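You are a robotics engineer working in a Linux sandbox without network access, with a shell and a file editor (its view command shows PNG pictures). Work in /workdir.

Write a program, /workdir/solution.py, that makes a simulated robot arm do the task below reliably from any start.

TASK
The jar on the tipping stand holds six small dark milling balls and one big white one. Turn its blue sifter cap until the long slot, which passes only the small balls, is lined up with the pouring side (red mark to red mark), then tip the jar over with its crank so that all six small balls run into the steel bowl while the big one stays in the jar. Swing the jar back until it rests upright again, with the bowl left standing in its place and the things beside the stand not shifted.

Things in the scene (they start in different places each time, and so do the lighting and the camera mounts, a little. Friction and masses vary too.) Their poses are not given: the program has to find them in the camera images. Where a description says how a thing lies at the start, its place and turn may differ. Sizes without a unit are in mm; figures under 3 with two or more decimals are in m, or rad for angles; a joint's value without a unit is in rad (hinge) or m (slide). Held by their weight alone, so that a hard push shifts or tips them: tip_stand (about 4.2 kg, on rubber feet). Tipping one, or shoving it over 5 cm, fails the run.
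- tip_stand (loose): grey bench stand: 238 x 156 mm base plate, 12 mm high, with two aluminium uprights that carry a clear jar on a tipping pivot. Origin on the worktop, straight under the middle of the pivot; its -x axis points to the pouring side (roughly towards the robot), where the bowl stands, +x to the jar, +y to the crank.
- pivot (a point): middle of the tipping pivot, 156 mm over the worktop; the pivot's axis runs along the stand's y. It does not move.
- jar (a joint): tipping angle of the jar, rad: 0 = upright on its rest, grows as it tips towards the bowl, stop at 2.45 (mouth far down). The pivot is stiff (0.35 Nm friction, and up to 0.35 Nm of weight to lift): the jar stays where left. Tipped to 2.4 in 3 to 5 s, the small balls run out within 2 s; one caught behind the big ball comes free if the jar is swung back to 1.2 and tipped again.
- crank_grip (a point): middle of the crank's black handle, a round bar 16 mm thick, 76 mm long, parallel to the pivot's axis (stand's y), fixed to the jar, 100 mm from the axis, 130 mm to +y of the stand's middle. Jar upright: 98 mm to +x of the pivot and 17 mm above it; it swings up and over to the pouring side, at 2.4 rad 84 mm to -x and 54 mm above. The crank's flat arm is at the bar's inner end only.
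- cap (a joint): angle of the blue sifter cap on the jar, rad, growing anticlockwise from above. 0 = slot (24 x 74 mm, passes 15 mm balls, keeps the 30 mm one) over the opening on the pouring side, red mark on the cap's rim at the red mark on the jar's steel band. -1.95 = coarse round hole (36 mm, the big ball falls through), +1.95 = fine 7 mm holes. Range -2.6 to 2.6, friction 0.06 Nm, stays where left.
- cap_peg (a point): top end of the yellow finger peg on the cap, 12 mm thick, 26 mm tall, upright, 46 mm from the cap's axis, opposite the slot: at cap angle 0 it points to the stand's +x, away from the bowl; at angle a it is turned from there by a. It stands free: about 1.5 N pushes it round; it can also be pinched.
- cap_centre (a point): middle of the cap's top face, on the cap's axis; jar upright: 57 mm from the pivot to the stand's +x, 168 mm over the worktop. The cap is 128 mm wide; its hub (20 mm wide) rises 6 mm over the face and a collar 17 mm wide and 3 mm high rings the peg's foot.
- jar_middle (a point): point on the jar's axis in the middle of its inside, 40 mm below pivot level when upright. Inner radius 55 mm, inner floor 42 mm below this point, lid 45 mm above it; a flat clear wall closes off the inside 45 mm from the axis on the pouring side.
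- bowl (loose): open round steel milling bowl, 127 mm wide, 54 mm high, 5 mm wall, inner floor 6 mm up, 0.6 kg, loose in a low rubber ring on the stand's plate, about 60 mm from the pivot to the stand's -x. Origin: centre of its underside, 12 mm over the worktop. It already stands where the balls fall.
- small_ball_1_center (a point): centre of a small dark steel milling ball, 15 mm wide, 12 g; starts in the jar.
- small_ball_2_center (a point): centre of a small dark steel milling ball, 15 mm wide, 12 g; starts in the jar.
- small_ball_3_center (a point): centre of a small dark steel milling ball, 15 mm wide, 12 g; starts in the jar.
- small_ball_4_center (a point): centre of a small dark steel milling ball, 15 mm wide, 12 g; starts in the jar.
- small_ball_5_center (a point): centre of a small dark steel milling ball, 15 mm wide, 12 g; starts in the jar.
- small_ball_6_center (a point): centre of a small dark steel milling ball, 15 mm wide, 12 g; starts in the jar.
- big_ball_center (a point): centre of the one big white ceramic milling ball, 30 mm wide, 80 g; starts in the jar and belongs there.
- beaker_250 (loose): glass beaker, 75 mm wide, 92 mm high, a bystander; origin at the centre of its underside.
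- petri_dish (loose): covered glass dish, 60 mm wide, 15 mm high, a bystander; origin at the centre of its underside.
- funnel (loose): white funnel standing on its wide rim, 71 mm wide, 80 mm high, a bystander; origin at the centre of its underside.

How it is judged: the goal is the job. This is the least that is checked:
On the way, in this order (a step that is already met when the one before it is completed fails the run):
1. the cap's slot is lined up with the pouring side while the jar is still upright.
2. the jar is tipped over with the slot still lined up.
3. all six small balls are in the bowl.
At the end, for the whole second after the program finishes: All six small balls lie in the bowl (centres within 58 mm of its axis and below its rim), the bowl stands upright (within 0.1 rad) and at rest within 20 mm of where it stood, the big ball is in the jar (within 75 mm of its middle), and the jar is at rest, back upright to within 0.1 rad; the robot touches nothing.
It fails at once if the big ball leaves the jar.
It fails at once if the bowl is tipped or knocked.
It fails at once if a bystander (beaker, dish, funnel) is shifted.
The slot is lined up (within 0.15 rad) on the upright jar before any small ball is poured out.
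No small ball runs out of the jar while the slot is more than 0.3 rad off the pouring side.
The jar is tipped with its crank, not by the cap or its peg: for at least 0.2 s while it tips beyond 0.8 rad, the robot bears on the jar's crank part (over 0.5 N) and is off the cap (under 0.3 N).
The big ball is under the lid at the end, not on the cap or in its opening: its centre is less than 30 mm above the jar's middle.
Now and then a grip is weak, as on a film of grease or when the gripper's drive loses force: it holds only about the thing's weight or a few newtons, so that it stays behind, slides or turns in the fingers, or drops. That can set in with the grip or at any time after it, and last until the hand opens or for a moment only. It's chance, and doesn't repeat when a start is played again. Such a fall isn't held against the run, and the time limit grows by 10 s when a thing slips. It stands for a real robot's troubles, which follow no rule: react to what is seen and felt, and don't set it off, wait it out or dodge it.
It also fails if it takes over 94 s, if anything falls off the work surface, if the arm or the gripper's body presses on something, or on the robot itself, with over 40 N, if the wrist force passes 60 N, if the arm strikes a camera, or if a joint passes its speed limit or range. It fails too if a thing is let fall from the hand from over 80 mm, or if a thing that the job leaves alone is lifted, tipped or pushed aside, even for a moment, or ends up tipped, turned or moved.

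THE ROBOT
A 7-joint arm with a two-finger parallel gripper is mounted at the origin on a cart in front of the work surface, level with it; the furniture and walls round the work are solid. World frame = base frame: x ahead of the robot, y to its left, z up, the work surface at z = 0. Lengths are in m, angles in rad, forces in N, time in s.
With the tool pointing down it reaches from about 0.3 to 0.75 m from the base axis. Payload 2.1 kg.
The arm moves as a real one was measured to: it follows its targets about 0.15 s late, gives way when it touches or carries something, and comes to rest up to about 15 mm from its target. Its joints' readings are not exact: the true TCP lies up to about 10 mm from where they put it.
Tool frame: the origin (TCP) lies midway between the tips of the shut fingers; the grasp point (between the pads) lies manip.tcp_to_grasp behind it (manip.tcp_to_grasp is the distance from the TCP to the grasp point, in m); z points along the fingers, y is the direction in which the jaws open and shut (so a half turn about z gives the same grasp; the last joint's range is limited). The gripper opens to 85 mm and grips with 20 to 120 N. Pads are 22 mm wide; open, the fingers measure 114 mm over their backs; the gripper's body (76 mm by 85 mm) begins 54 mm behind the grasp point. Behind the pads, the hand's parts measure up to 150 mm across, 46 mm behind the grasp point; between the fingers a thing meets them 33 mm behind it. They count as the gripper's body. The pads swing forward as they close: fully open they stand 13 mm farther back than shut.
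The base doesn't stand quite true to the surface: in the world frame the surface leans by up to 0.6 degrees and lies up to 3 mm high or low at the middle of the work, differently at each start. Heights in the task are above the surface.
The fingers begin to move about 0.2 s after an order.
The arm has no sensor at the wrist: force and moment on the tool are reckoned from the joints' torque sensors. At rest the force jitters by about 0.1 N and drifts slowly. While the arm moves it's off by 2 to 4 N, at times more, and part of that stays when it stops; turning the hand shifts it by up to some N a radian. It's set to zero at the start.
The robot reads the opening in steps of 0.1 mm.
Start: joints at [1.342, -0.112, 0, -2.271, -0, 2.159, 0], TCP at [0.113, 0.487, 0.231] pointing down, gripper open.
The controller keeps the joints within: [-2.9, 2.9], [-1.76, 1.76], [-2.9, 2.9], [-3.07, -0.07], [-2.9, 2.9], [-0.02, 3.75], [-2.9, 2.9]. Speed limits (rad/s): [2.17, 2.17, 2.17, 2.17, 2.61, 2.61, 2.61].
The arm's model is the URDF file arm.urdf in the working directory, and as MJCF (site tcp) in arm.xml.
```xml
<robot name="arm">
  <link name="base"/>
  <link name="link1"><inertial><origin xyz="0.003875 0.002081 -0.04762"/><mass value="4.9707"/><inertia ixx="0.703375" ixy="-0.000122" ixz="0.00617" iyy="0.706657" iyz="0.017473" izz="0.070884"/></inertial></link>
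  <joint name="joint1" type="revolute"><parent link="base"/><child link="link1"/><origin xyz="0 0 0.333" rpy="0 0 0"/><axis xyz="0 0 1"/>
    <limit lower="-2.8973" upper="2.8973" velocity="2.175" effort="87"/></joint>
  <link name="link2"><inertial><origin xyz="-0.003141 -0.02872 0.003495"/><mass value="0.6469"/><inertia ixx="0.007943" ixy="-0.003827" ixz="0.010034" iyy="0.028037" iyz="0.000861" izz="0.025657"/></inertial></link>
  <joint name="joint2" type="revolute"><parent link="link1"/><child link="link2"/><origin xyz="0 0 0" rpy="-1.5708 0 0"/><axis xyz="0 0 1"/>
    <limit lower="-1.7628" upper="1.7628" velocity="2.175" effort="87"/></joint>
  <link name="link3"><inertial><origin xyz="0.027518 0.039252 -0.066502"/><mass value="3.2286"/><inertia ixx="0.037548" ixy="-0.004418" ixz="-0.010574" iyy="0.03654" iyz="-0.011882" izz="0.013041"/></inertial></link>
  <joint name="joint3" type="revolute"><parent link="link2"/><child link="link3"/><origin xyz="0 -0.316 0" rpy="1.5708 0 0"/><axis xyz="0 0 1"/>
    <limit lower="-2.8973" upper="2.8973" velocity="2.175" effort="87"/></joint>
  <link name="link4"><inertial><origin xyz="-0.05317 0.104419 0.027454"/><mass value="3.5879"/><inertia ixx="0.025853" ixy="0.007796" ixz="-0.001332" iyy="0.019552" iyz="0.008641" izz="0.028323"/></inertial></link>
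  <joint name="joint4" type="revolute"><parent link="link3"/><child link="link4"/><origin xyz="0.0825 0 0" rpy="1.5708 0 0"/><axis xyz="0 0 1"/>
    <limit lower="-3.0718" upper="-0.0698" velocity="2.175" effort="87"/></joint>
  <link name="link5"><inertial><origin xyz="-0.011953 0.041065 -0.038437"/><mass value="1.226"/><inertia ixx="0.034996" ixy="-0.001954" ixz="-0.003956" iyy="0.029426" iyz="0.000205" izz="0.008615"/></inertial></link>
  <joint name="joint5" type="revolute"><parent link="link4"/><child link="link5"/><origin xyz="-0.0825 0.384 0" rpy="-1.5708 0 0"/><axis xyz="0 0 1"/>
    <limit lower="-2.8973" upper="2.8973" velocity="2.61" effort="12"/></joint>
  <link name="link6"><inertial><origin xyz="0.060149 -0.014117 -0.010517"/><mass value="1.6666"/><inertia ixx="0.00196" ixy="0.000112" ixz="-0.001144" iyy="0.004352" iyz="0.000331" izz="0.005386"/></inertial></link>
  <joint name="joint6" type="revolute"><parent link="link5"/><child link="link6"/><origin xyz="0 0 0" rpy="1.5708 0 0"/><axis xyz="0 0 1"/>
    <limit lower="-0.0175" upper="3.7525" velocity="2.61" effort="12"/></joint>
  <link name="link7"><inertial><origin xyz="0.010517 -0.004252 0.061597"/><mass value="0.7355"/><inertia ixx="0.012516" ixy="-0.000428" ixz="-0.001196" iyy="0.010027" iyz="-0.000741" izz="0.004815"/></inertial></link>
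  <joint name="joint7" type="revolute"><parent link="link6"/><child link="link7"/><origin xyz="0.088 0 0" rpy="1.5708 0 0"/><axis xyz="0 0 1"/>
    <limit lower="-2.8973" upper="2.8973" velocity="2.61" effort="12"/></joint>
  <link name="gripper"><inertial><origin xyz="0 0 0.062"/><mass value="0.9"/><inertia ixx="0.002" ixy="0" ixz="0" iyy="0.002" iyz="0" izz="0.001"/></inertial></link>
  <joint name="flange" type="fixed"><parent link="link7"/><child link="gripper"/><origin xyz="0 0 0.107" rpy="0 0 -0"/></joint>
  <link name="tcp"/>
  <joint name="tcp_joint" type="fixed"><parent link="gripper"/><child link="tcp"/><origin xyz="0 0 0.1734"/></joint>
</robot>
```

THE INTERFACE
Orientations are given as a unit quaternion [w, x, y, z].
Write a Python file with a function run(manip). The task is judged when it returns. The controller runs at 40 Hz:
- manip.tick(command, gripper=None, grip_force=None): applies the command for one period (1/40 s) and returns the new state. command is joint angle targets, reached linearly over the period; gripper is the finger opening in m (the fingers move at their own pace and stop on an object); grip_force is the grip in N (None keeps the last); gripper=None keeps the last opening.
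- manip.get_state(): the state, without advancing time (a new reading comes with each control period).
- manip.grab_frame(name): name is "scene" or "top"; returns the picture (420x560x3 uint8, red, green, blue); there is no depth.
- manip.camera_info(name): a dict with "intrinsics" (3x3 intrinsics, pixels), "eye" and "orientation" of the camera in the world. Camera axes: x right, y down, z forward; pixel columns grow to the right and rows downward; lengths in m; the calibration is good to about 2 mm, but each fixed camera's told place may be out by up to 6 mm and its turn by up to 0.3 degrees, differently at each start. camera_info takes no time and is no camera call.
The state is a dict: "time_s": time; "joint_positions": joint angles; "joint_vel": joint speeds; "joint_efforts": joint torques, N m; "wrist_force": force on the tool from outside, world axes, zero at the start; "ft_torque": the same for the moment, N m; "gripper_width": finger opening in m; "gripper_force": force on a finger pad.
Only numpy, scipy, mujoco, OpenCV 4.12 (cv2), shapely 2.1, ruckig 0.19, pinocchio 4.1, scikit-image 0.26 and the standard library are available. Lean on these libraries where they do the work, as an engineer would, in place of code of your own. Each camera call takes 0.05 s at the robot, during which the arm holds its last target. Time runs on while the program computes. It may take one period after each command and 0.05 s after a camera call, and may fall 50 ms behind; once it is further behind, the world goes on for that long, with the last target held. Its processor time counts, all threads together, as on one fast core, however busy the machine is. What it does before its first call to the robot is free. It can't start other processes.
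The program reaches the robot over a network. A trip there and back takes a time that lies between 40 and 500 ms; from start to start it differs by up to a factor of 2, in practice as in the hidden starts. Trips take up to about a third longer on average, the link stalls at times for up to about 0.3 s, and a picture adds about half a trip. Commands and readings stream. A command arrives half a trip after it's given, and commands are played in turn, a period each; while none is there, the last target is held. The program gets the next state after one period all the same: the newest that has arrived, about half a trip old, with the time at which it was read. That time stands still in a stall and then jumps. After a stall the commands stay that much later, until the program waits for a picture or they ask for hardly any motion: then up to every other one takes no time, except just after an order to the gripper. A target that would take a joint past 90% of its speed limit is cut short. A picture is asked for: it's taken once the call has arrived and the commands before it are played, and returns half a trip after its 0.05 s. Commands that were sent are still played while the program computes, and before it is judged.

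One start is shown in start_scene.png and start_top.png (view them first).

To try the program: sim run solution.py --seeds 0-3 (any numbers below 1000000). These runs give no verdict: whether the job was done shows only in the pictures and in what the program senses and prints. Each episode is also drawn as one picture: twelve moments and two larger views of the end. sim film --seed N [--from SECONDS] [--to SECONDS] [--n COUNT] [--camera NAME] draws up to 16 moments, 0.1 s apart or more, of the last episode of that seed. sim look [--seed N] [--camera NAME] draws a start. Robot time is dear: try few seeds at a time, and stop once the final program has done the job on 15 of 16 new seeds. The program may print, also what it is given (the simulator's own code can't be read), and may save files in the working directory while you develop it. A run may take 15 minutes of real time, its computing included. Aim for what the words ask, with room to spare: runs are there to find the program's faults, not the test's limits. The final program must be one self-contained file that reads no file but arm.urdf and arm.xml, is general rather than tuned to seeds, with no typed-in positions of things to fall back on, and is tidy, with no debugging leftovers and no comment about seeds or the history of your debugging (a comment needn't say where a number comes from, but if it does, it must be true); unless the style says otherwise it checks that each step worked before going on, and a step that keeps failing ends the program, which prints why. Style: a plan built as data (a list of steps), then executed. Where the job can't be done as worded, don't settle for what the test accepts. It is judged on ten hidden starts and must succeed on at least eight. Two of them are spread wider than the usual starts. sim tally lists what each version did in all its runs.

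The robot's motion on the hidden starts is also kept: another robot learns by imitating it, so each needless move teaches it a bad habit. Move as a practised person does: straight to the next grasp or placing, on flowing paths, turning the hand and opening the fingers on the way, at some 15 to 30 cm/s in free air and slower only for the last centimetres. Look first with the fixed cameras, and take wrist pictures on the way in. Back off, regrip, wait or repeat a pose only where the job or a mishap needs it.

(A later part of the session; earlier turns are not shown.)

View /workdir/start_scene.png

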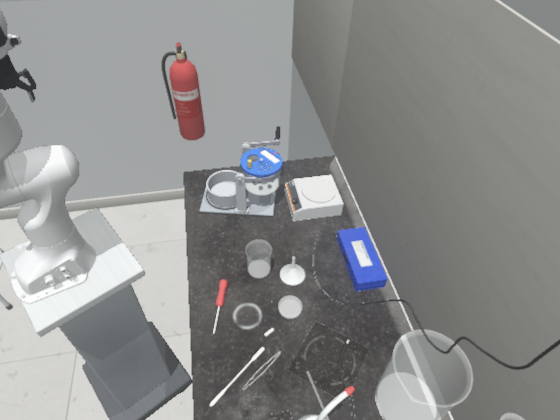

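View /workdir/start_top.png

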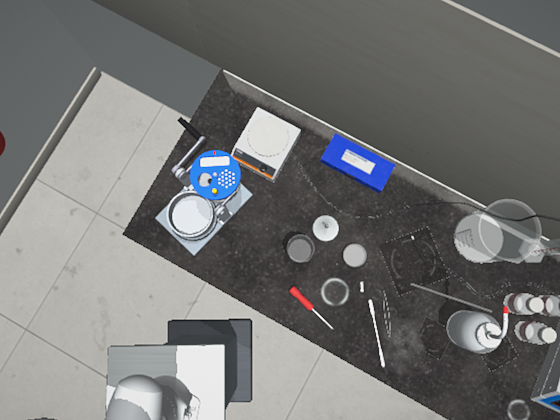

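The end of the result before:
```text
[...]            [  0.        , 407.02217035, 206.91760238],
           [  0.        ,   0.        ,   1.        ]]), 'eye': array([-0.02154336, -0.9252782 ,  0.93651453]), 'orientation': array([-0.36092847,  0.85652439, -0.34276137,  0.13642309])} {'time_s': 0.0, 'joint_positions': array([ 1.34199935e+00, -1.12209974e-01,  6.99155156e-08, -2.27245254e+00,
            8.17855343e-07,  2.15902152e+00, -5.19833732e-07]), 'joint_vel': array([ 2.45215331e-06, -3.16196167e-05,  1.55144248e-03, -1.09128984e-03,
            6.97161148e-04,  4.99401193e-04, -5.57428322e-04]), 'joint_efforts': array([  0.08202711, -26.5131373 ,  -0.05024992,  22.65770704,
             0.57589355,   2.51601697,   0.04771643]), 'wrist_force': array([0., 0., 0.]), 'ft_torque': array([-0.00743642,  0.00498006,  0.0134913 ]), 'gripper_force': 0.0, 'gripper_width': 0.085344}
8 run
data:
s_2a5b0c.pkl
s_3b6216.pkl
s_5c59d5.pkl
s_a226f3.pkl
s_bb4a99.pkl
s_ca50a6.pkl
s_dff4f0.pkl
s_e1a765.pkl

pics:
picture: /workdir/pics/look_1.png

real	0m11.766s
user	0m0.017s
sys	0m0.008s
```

```bash
cd /workdir; cat > v.py <<'E'
import pickle,cv2,numpy as np
H='ca50a6 5c59d5 3b6216 a226f3 bb4a99 dff4f0 e1a765 2a5b0c'.split()
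D=[pickle.load(open(f'data/s_{h}.pkl','rb')) for h in H]
for n in('top','scene'):
    ims=[d[n] for d in D]
    cv2.imwrite(f'pics/all_{n}.png',np.vstack([np.hstack(ims[i:i+3]) for i in (0,3)])[...,::-1])
    cr=[]
    for im in ims:
        hsv=cv2.cvtColor(im,cv2.COLOR_RGB2HSV)
        m=cv2.inRange(hsv,(100,150,100),(112,255,255))
        k,l,s,c=cv2.connectedComponentsWithStats(m)
        i=1+np.argmax(s[1:,4]);x,y=c[i].astype(int)
        p=cv2.copyMakeBorder(im,100,100,100,100,0)
        cr.append(cv2.resize(p[y+100-65:y+100+75,x+100-75:x+100+65],None,fx=3.5,fy=3.5,interpolation=cv2.INTER_CUBIC))
    cv2.imwrite(f'pics/crop_{n}.png',np.vstack([np.hstack(cr[i:i+4]) for i in (0,4)])[...,::-1])
E
python3 v.py
```

View /workdir/pics/all_top.png

View /workdir/pics/crop_top.png

View /workdir/pics/crop_scene.png

View /workdir/pics/look_1.png

```text
Traceback (most recent call last):
  File "/workdir/v.py", line 12, in <module>
    i=1+np.argmax(s[1:,4]);x,y=c[i].astype(int)
        ~~~~~~~~~^^^^^^^^^
ValueError: attempt to get argmax of an empty sequence
```

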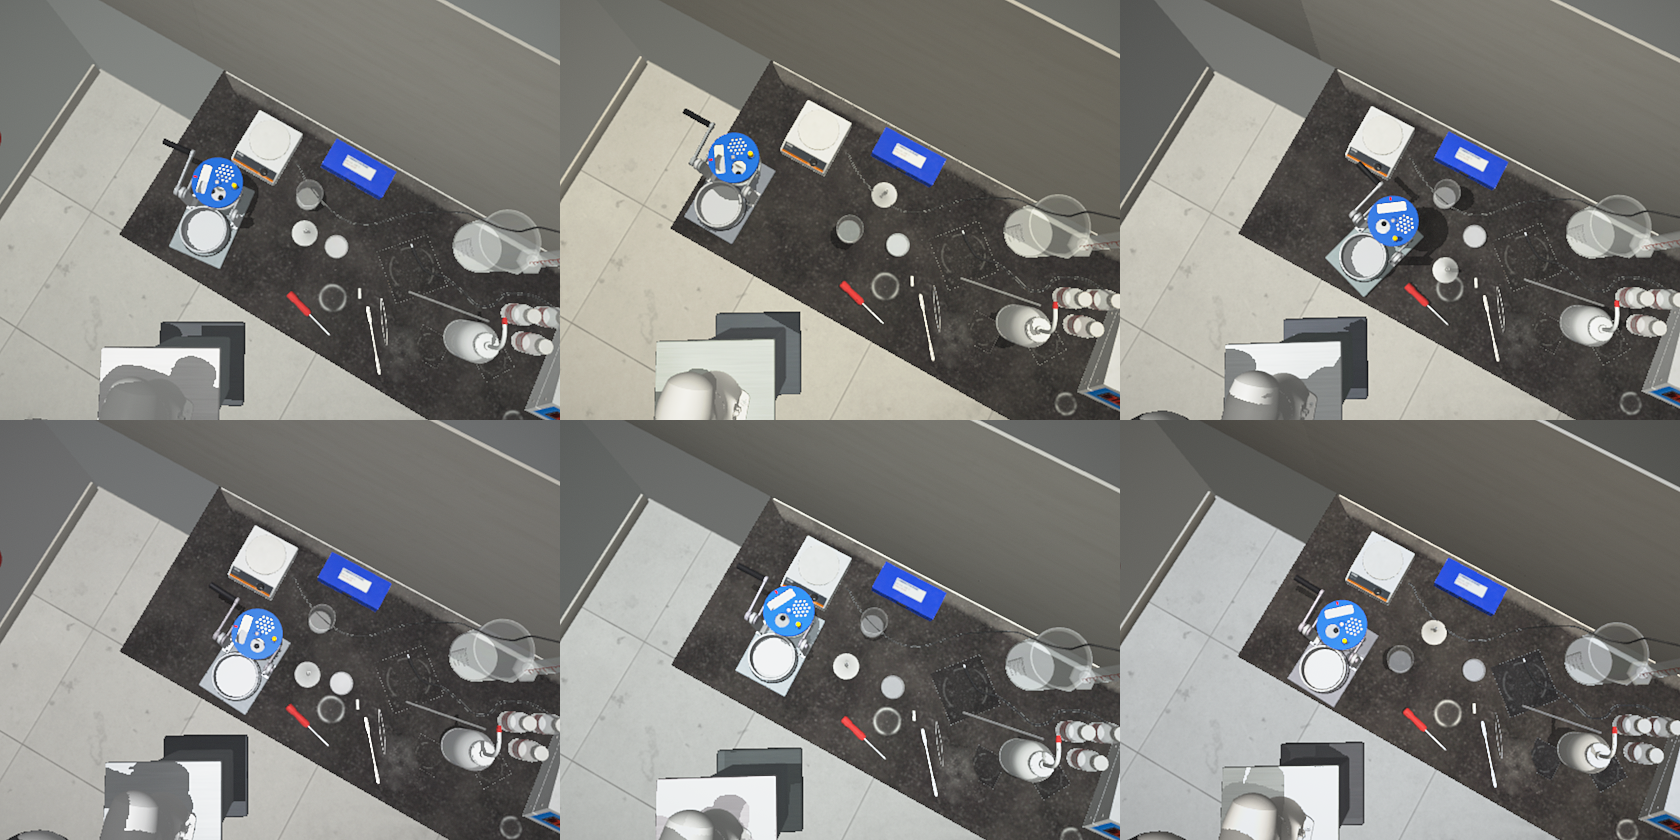

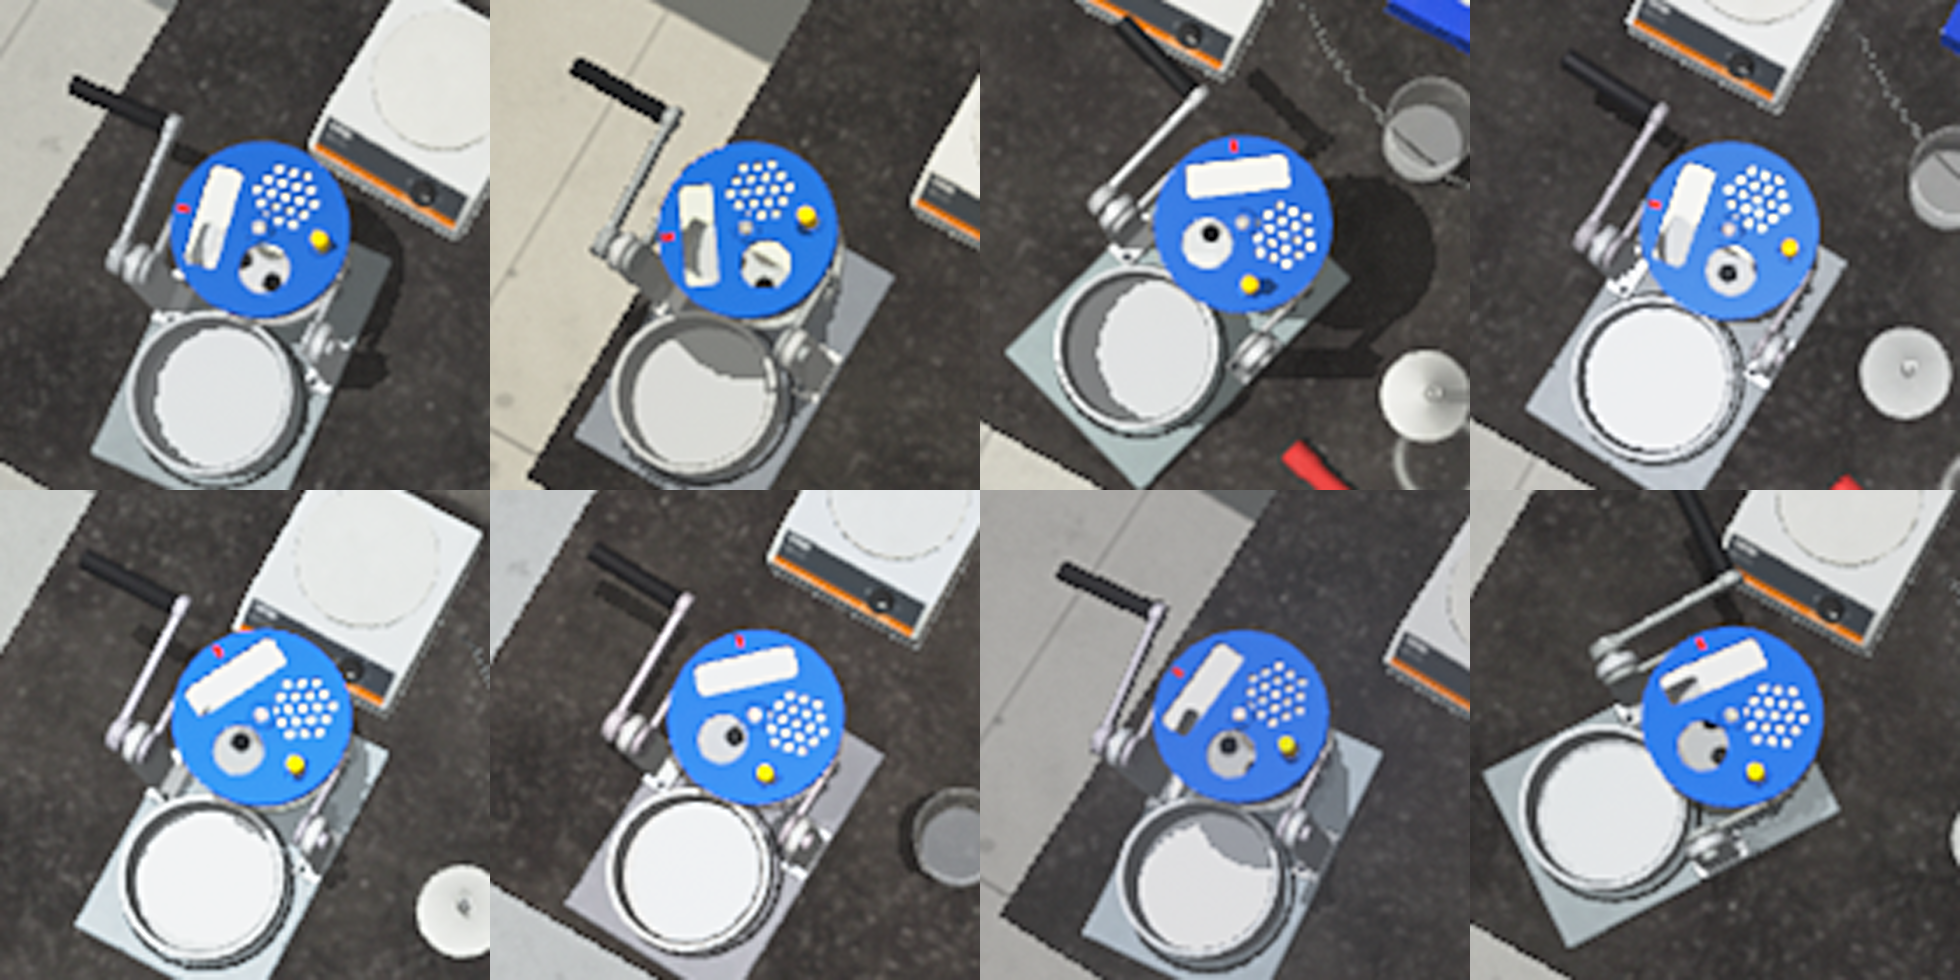

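```text
The path /workdir/pics/crop_scene.png does not exist. Please provide a valid path.
```

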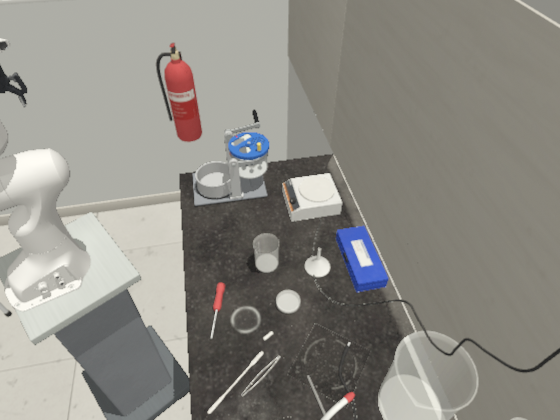

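```bash
cd /workdir; cat > common.py <<'E'
import pickle,cv2,numpy as np
from scipy.spatial.transform import Rotation as Rot
H='ca50a6 5c59d5 3b6216 a226f3 bb4a99 dff4f0 e1a765 2a5b0c'.split()
D=[pickle.load(open(f'data/s_{h}.pkl','rb')) for h in H]
def R(i): q=i['orientation']; return Rot.from_quat([*q[1:],q[0]]).as_matrix()
def proj(i,P):
    p=(np.asarray(P)-i['eye'])@R(i)@i['intrinsics'].T; return p[...,:2]/p[...,2:]
def back(i,uv,z):
    r=R(i)@np.linalg.inv(i['intrinsics'])@[*uv,1]; return i['eye']+r*(z-i['eye'][2])/r[2]
E
cat > v.py <<'E'
from common import *
cr=[]
for d in D:
    hsv=cv2.cvtColor(d['top'],cv2.COLOR_RGB2HSV)
    m=cv2.inRange(hsv,(100,150,100),(112,255,255))
    k,l,s,c=cv2.connectedComponentsWithStats(m)
    i=1+np.argmax(s[1:,4]);P=back(d['top_info'],c[i],.168)
    x,y=proj(d['scene_info'],P).astype(int)
    print(P,np.median(hsv[l==i],0),np.median(d['top'][l==i],0),d['scene'][y+5,x+5],np.abs(d['top'].astype(int)-d['top2']).mean())
    cr.append(cv2.resize(d['scene'][y-45:y+75,x-75:x+45],None,fx=4,fy=4,interpolation=cv2.INTER_CUBIC))
cv2.imwrite(f'pics/crop_scene.png',np.vstack([np.hstack(cr[i:i+4]) for i in (0,4)])[...,::-1])
E
python3 v.py
```

View /workdir/pics/crop_scene.png

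```text
[ 0.57507661 -0.16598711  0.168     ] [108. 204. 222.] [ 44. 117. 222.] [172 159  97] 0.7258602607709751
[ 0.6112784 -0.0773345  0.168    ] [107. 210. 227.] [ 40. 122. 227.] [ 89 138 206] 0.7347052154195012
[ 0.45819462 -0.31486998  0.168     ] [108. 195. 228.] [ 53. 121. 228.] [ 74 118 193] 0.7306420068027211
[ 0.47531824 -0.2789052   0.168     ] [107. 173. 234.] [ 74. 141. 234.] [229 209 117] 0.7319203514739229
[ 0.5595495  -0.21602794  0.168     ] [105. 198. 245.] [ 55. 152. 245.] [115 158 220] 0.7135856009070295
[ 0.50818686 -0.18916766  0.168     ] [106. 192. 244.] [ 60. 146. 244.] [ 96 141 209] 0.734077380952381
[ 0.58751722 -0.09853881  0.168     ] [109. 185. 228.] [ 62. 122. 228.] [ 86 135 219] 0.7546896258503402
[ 0.5196439  -0.21008757  0.168     ] [108. 201. 236.] [ 49.5 127.  236. ] [ 79 126 208] 0.768015873015873
```

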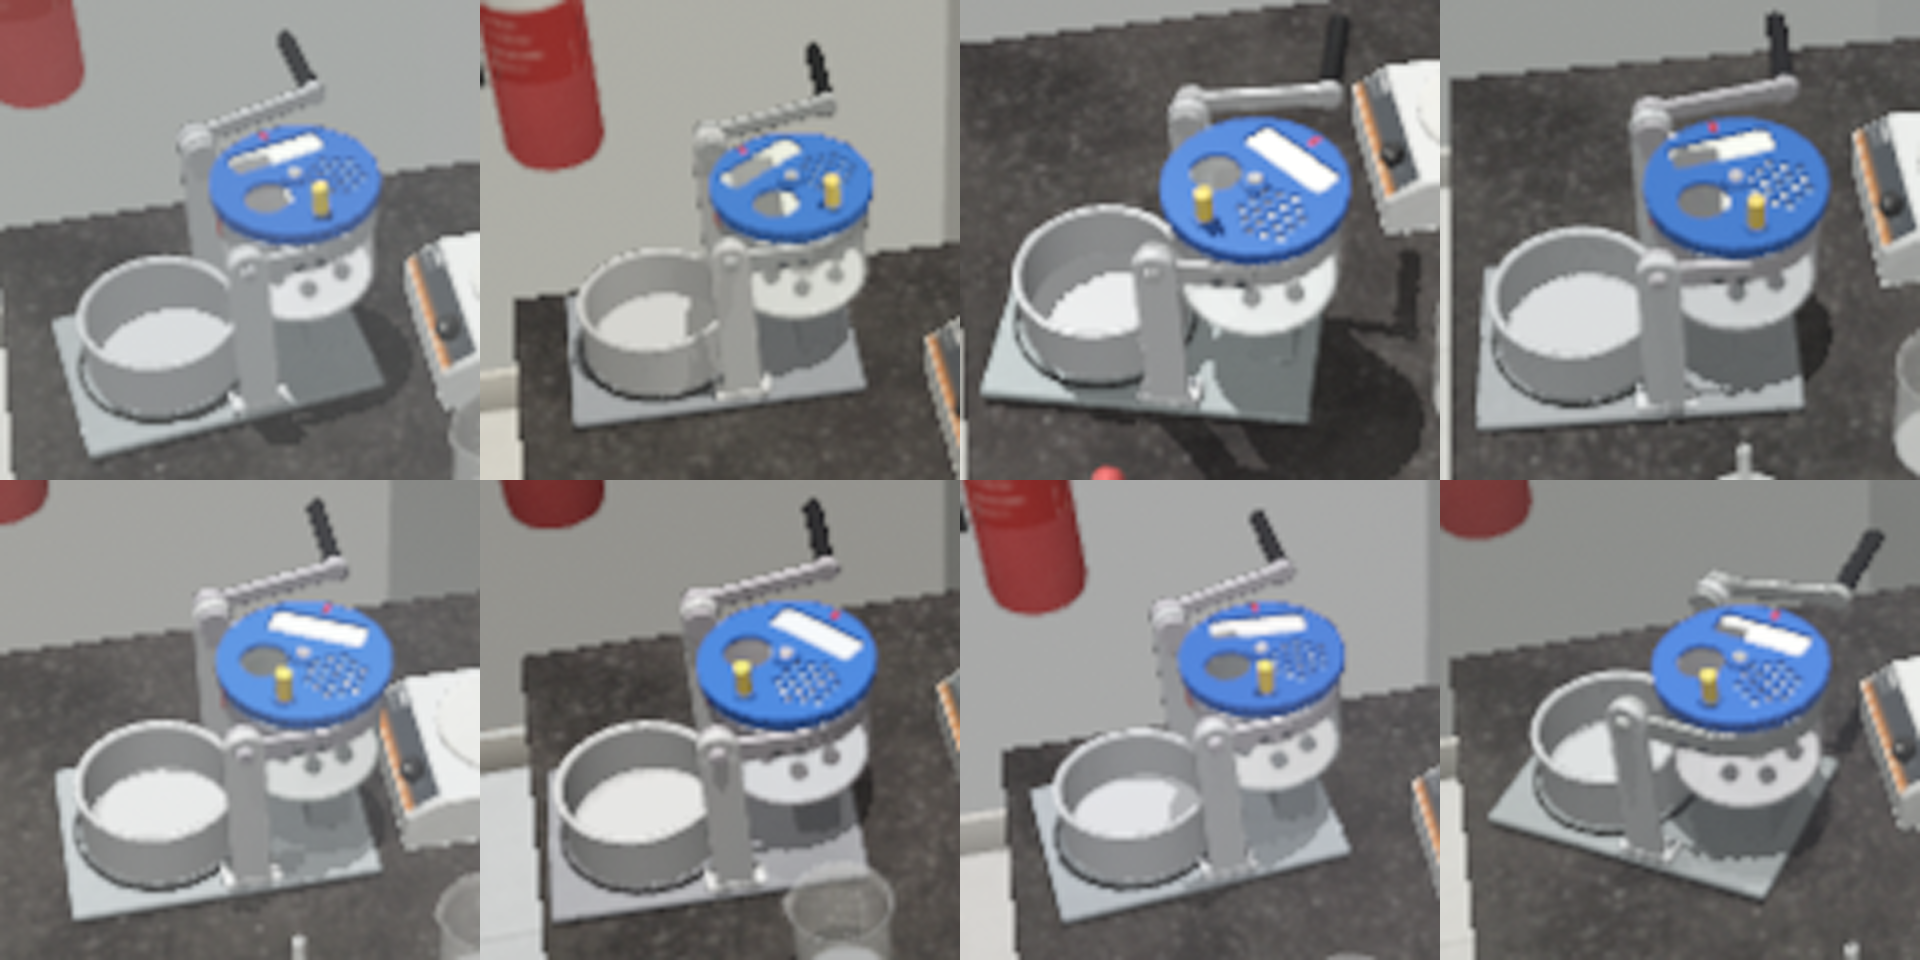

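```bash
cd /workdir; cat > v2.py <<'E'
from common import *
from scipy.ndimage import map_coordinates as mc
from scipy.optimize import minimize
def rz(a): c,s=np.cos(a),np.sin(a); return np.array([[c,-s,0],[s,c,0],[0,0,1]])
rows=[];acc={}
for d in D:
    I=d['top_info'];im=d['top']
    hsv=cv2.cvtColor(im,cv2.COLOR_RGB2HSV)
    m=cv2.inRange(hsv,(100,120,100),(112,255,255))
    k,l,s,c=cv2.connectedComponentsWithStats(m)
    i=1+np.argmax(s[1:,4])
    ct=max(cv2.findContours((l==i).astype('u1'),0,1)[0],key=len)[:,0]
    P=np.array([back(I,u,.168) for u in ct])[:,:2]
    a=np.linalg.lstsq(np.c_[2*P,np.ones(len(P))],(P**2).sum(1))[0];C=np.r_[a[:2],0]
    g=cv2.cvtColor(im,cv2.COLOR_RGB2GRAY).astype(float)
    def S(p,y): u=proj(I,C+(p-[.057,0,0])@rz(y).T); return mc(g,[u[:,1],u[:,0]],order=1)
    t=np.linspace(-.07,.07,30)
    def sc(y):
        best=-1e9
        for x0 in np.arange(-.145,-.11,.001):
            best=max(best,(S(np.c_[t*0+x0+.002,t,t*0+.012],y)-S(np.c_[t*0+x0-.002,t,t*0+.012],y)).mean())
        return best
    ys=np.arange(-1.3,0,.005);y=ys[np.argmax([sc(y) for y in ys])]
    print(C,np.sqrt(a[2]+a[0]**2+a[1]**2),y)
    X,Y=np.meshgrid(np.arange(-.16,.14,.0005),np.arange(.19,-.11,-.0005))
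    for z in(.012,.066,.165):
        acc.setdefault(z,[]).append(S(np.c_[X.ravel(),Y.ravel(),X.ravel()*0+z],y).reshape(X.shape))
o=[]
for z in acc:
    a=cv2.cvtColor(np.mean(acc[z],0).astype('u1'),cv2.COLOR_GRAY2BGR)
    for k in range(0,600,40): a[k+20,::4]=(0,0,255); a[::4,k]=(0,0,255)
    a[380,:]=(0,255,0);a[:,320]=(0,255,0)
    o.append(a)
cv2.imwrite('pics/rect.png',np.hstack(o))
E
python3 v2.py
```

View /workdir/pics/rect.png

```text
[ 0.57701408 -0.16164257  0.        ] 0.06384470121627675 -0.410000000000019
[ 0.61166929 -0.07322699  0.        ] 0.06266235246753238 -0.5350000000000164
[ 0.46224994 -0.31404522  0.        ] 0.06291136151009945 -0.8150000000000104
[ 0.47733121 -0.27511957  0.        ] 0.06293061686332801 -0.5850000000000153
[ 0.56292186 -0.21414298  0.        ] 0.06280756330322186 -0.5100000000000169
[ 0.51276365 -0.18810433  0.        ] 0.06330871598630729 -0.5650000000000157
[ 0.58964379 -0.09495866  0.        ] 0.0632040561676946 -0.4150000000000189
[ 0.52422756 -0.20824488  0.        ] 0.06378165291110198 -1.110000000000004
```

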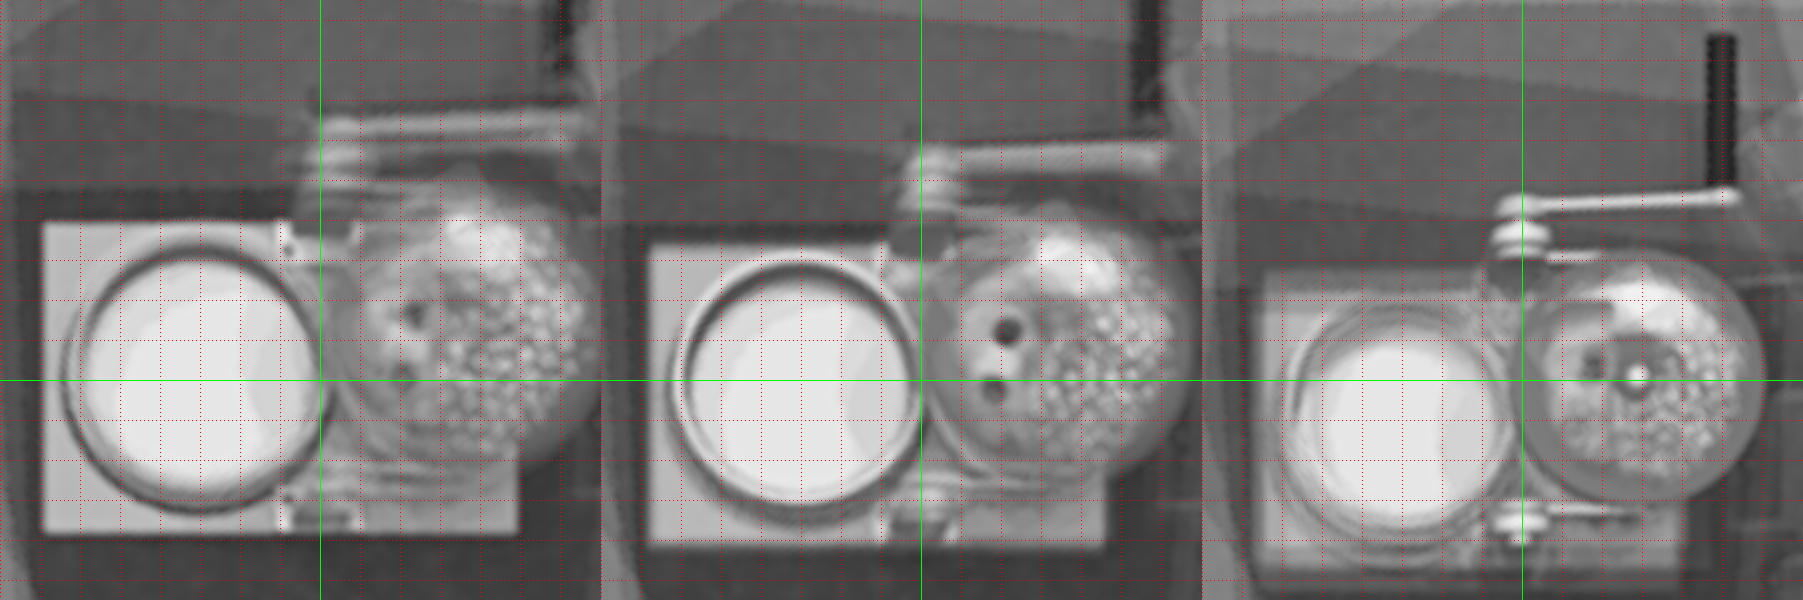

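```bash
cd /workdir; cat > vis.py <<'E'
import cv2, numpy as np
from scipy.ndimage import map_coordinates
from scipy.optimize import minimize
from scipy.spatial.transform import Rotation
CAP_CENTRE=np.array([.057,0,.168]);CAP_RADIUS=.064
def rot(axis,a): return Rotation.from_euler(axis,a).as_matrix()
class Camera:
    def __init__(s,info):
        s.K=np.array(info['intrinsics']);s.eye=np.array(info['eye']);s.R=Rotation.from_quat(np.roll(info['orientation'],-1)).as_matrix()
    def project(s,P):
        p=(P-s.eye)@s.R@s.K.T; return p[...,:2]/p[...,2:]
    def on_level(s,uv,z):
        r=s.R@np.linalg.solve(s.K,[*uv,1.]); return s.eye+r*(z-s.eye[2])/r[2]
    def sample(s,ch,P):
        u=s.project(P); return map_coordinates(ch,[u[...,1],u[...,0]],order=1,mode='nearest')
def channels(im):
    r,g,b=im.astype(np.float32).transpose(2,0,1)
    return dict(grey=(r+g+b)/3,blue=b-r,yellow=np.minimum(r,g)-b,red=r-g)
def ring(c,r,n=48):
    t=np.linspace(0,2*np.pi,n,endpoint=False); return np.array(c)+r*np.c_[np.cos(t),np.sin(t),0*t]
def outline():
    e=.002;E=[]
    for a,b,n in[((-.139,-.074,.012),(-.139,.074,.012),(-1,0,0)),((-.135,-.078,.012),(-.03,-.078,.012),(0,-1,0)),((-.135,.078,.012),(-.03,.078,.012),(0,1,0))]:
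        p=np.linspace(a,b,24);E.append((p-e*np.array(n),p+e*np.array(n)))
    p=np.linspace((.015,.088,.159),(.09,.088,.172),16)
    for s in(-1,1):E.append((p,p+[0,s*.007,0]))
    return np.vstack([a for a,b in E]),np.vstack([b for a,b in E])
def find_stand(cam,im):
    ch=channels(im)
    hsv=cv2.cvtColor(im,cv2.COLOR_RGB2HSV)
    m=cv2.inRange(hsv,(98,100,70),(125,255,255))
    best=None
    for c in cv2.findContours(m,0,1)[0]:
        if len(c)<60: continue
        P=cam.on_level(cv2.minEnclosingCircle(c)[0],.168)*[1,1,0]
        sc=np.clip(cam.sample(ch['blue'],P+ring((0,0,.168),.060))-cam.sample(ch['blue'],P+ring((0,0,.168),.069)),-60,60).mean()
        if best is None or sc>best[0]: best=sc,P
    C=fit_cap(cam,ch,best[1]+[0,0,.168])
    A,B=outline()
    def score(yaw,d=(0,0)):
        R=rot('z',yaw);f=lambda p:C+(p-CAP_CENTRE+[*d,0])@R.T
        return np.tanh((cam.sample(ch['grey'],f(A))-cam.sample(ch['grey'],f(B)))/100).mean()
    ys=np.arange(-np.pi,np.pi,.02);S=np.array([score(y) for y in ys]);y=ys[S.argmax()]
    r=minimize(lambda v:-score(v[0]*.01,v[1:]*.001),[y*100,0,0],method='Nelder-Mead',options=dict(initial_simplex=np.array([y*100,0,0])+np.r_[np.zeros((1,3)),np.eye(3)],xatol=.05,fatol=1e-3))
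    return C,r.x[0]*.01,(best[0],y,S.max(),S[abs(ys-y)>.2].max(),r.x[1:].round(1),-r.fun)
def fit_cap(cam,ch,C):
    A=ring((0,0,0),.062,96);B=ring((0,0,0),.066,96)
    f=lambda d:-(cam.sample(ch['blue'],C+[*d*.001,0]+A)-cam.sample(ch['blue'],C+[*d*.001,0]+B)).mean()
    r=minimize(f,[0,0],method='Nelder-Mead',options=dict(initial_simplex=[[0,0],[3,0],[0,3]],xatol=.05,fatol=.05))
    return C+[*r.x*.001,0]
def peg_angle(cam,im,C):
    ch=channels(im);t=np.arange(-np.pi,np.pi,.01)
    P=C+np.c_[.046*np.cos(t),.046*np.sin(t),0*t+.022]
    s=np.clip(cam.sample(ch['yellow'],P)-50,0,None);i=s.argmax();w=s*(np.cos(t-t[i])>np.cos(.3))
    a=np.angle((w*np.exp(1j*t)).sum())
    P=C-np.c_[.057*np.cos(t),.057*np.sin(t),0*t]
    s=np.clip(cam.sample(ch['red'],P)-10,0,None);i=s.argmax();w=s*(np.cos(t-t[i])>np.cos(.3))
    return a,np.angle((w*np.exp(1j*t)).sum())
if __name__=='__main__':
    from common import D
    import time
    for d in D:
        cam=Camera(d['top_info']);t=time.time();C,y,x=find_stand(cam,d['top']);t=time.time()-t
        a=peg_angle(cam,d['top'],C)
        c2=Camera(d['scene_info']);C2=fit_cap(c2,channels(d['scene']),C)
        print(C.round(4),round(y,3),x,round(t,3),(np.array(a)-y).round(3),((C2-C)*1e3).round(1),(np.array(peg_angle(c2,d['scene'],C2))-y).round(3))
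E
python3 vis.py
cat > probe_body.py <<'E'
import mujoco,pickle
M=mujoco.MjModel.from_xml_path('arm.xml');Dd=mujoco.MjData(M)
def fk(q):
    Dd.qpos[:]=q;mujoco.mj_kinematics(M,Dd);return Dd.site_xpos[0].copy(),Dd.site_xmat[0].reshape(3,3).copy()
def ik(p,R,q):
    q=q.copy();J=np.zeros((6,7))
    for _ in range(30):
        p0,R0=fk(q);e=np.r_[p-p0,Rotation.from_matrix(R@R0.T).as_rotvec()]
        if abs(e).max()<1e-5:break
        mujoco.mj_comPos(M,Dd);mujoco.mj_jacSite(M,Dd,J[:3],J[3:],0)
        P=np.linalg.pinv(J);n=np.zeros(7);n[2]=-q[2]*.1
        q+=P@e+(n-P@J@n)
    return q
def down(y): return rot('z',y)@np.diag([1.,-1,-1])
def run(manip):
    L=[];F=[];info={n:manip.camera_info(n) for n in('top','scene')}
    S={'q':manip.get_state()['joint_positions'].copy()}
    def tick(q,g=None):
        S['q']=q;s=manip.tick(q,g,20);L.append((q,s))
    def snap(tag): F.append((tag,len(L),manip.grab_frame('top'),manip.grab_frame('scene')))
    def path(f,T,g=None):
        for u in np.linspace(0,1,int(T*40)+1)[1:]:
            u=u**3*(10-15*u+6*u*u);tick(ik(*f(u),S['q']),g)
    def wait(T,g=None):
        for _ in range(int(T*40)):tick(S['q'],g)
    def line(p,y,T,g=None):
        p0,y0=S['p'],S['y'];path(lambda u:(p0+(p-p0)*u+[0,0,S.get('h',0)*4*u*(1-u)],down(y0+(y-y0)*u)),T,g);S['p'],S['y']=p,y
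    snap('start');cam=Camera(info['top']);C,yaw,_=find_stand(cam,F[0][2]);a=peg_angle(cam,F[0][2],C)[0]
    S['p'],R=fk(S['q']);S['y']=np.arctan2(R[1,0],R[0,0]);print(S['p'],S['y'],C,yaw,a)
    peg=C+.046*np.array([np.cos(a),np.sin(a),0]);y=a+np.pi
    S['h']=.06;line(peg+[0,0,.05],y,4,.04);S['h']=0;wait(1.5);snap('hover')
    line(peg+[0,0,.05],y,.1,.0);wait(1.2);snap('shut')
    line(peg+[0,0,.05],y,.1,.085);wait(1.2);snap('open')
    line(peg+[0,0,.05],yaw+np.pi/2,1.5,.04);wait(1);snap('yawed')
    H=C+rot('z',yaw)@[.041,.13,.005]
    line(H+[0,0,.045],yaw+np.pi/2,1.5,.05);wait(1);snap('crankhover')
    line(H+[0,0,-.015],yaw+np.pi/2,1.5,.05);wait(1);snap('crankdown')
    for g in np.linspace(.05,.012,80):tick(S['q'],g)
    wait(1.5);snap('grip')
    x=rot('z',yaw)[:,0];p=S['p']
    for d in(.004,-.004,0): line(p+d*x,S['y'],1);wait(1)
    wait(1,.05);line(H+[0,0,.05],S['y'],1)
    pickle.dump((L,F,info,C,yaw,a),open('data/probe_%d.pkl'%int(C[0]*1000),'wb'))
E
(sed '/^if __name__/,$d' vis.py; cat probe_body.py) > probe.py; sim run probe.py --seeds 0-2; ls data pics
```

```text
[ 0.5767 -0.1615  0.168 ] -0.406 (np.float32(57.5), np.float64(-0.4215926535897907), np.float32(0.7590674), np.float32(0.16094472), array([0.1, 1.1]), np.float64(0.8032074570655823)) 0.028 [-1.436 -1.429] [-1.1  6.9  0. ] [-1.39 -1.44]
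[ 0.6119 -0.072   0.168 ] -0.519 (np.float32(60.0), np.float64(-0.5415926535897908), np.float32(0.35950243), np.float32(0.06640193), array([0.3, 3.6]), np.float64(0.5385665893554688)) 0.023 [-0.962 -0.973] [ 4.8 -6.8  0. ] [-0.925 -0.997]
[ 0.4633 -0.3138  0.168 ] -0.816 (np.float32(58.756535), np.float64(-0.821592653589791), np.float32(0.7762334), np.float32(0.120569535), array([-0.5,  0.7]), np.float64(0.7841638326644897)) 0.023 [-2.245 -2.231] [-7.7  4.9  0. ] [-2.229 -2.24 ]
[ 0.4774 -0.2742  0.168 ] -0.581 (np.float32(58.813007), np.float64(-0.5815926535897908), np.float32(0.7250582), np.float32(0.12849312), array([2.8, 0.2]), np.float64(0.8054631948471069)) 0.023 [-1.355 -1.335] [-2.5  2.1  0. ] [-1.337 -1.338]
[ 0.5634 -0.2137  0.168 ] -0.513 (np.float32(57.55951), np.float64(-0.5015926535897908), np.float32(0.82222295), np.float32(0.28040957), array([ 0.7, -0.2]), np.float64(0.8697682619094849)) 0.023 [-2.062 -2.068] [2.1 3.3 0. ] [-2.066 -2.062]
[ 0.5126 -0.1882  0.168 ] -0.568 (np.float32(60.0), np.float64(-0.5815926535897908), np.float32(0.76031345), np.float32(0.154497), array([1.1, 1. ]), np.float64(0.8052358627319336)) 0.023 [-2.373 -2.367] [0.7 1.  0. ] [-2.383 -2.362]
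[ 0.5903 -0.0941  0.168 ] -0.399 (np.float32(60.0), np.float64(-0.4215926535897907), np.float32(0.5099946), np.float32(0.09544206), array([0. , 2.2]), np.float64(0.6362780332565308)) 0.023 [-1.76  -1.752] [3.8 9.  0. ] [-1.741 -1.757]
[ 0.5242 -0.2082  0.168 ] -1.114 (np.float32(57.5), np.float64(-1.1215926535897913), np.float32(0.78376484), np.float32(0.14284882), array([-0.1,  1.5]), np.float64(0.8096942901611328)) 0.022 [-1.636 -1.619] [-2.6  2.5  0. ] [-1.64 -1.63]
seed 0: ran (35.98 s)
  peaks (forces smoothed over 0.04 s; joint_speed as a share of its limit): {'wrist_N': 4.14, 'joint_speed': 0.42}
  printed:
    [0.11324306 0.48630671 0.23085808] 1.3419999518887755 [ 0.57674101 -0.16151401  0.168     ] -0.4055437334806412 -1.8412888015851254
seed 1: ran (35.28 s)
  peaks (forces smoothed over 0.04 s; joint_speed as a share of its limit): {'wrist_N': 14.53, 'joint_speed': 0.39}
  printed:
    [0.11324364 0.4863079  0.23085691] 1.342002596220957 [ 0.61189316 -0.07204108  0.168     ] -0.5190665993861444 -1.4815534180540906
seed 2: ran (34.55 s)
  peaks (forces smoothed over 0.04 s; joint_speed as a share of its limit): {'wrist_N': 5.16, 'joint_speed': 0.53}
  printed:
    [0.11324221 0.48630811 0.23085753] 1.3420057394044385 [ 0.46334827 -0.31382009  0.168     ] -0.8158781570626052 -3.061144442056038
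seed 0 drawn, picture: /workdir/pics/film_11_0.png
seed 1 drawn, picture: /workdir/pics/film_11_1.png
seed 2 drawn, picture: /workdir/pics/film_11_2.png
3 run
data:
probe_463.pkl
probe_576.pkl
probe_611.pkl
s_2a5b0c.pkl
s_3b6216.pkl
s_5c59d5.pkl
s_a226f3.pkl
s_bb4a99.pkl
s_ca50a6.pkl
s_dff4f0.pkl
s_e1a765.pkl

pics:
all_scene.png
all_top.png
crop_scene.png
crop_top.png
film_11_0.png
film_11_1.png
film_11_2.png
look_1.png
rect.png
```

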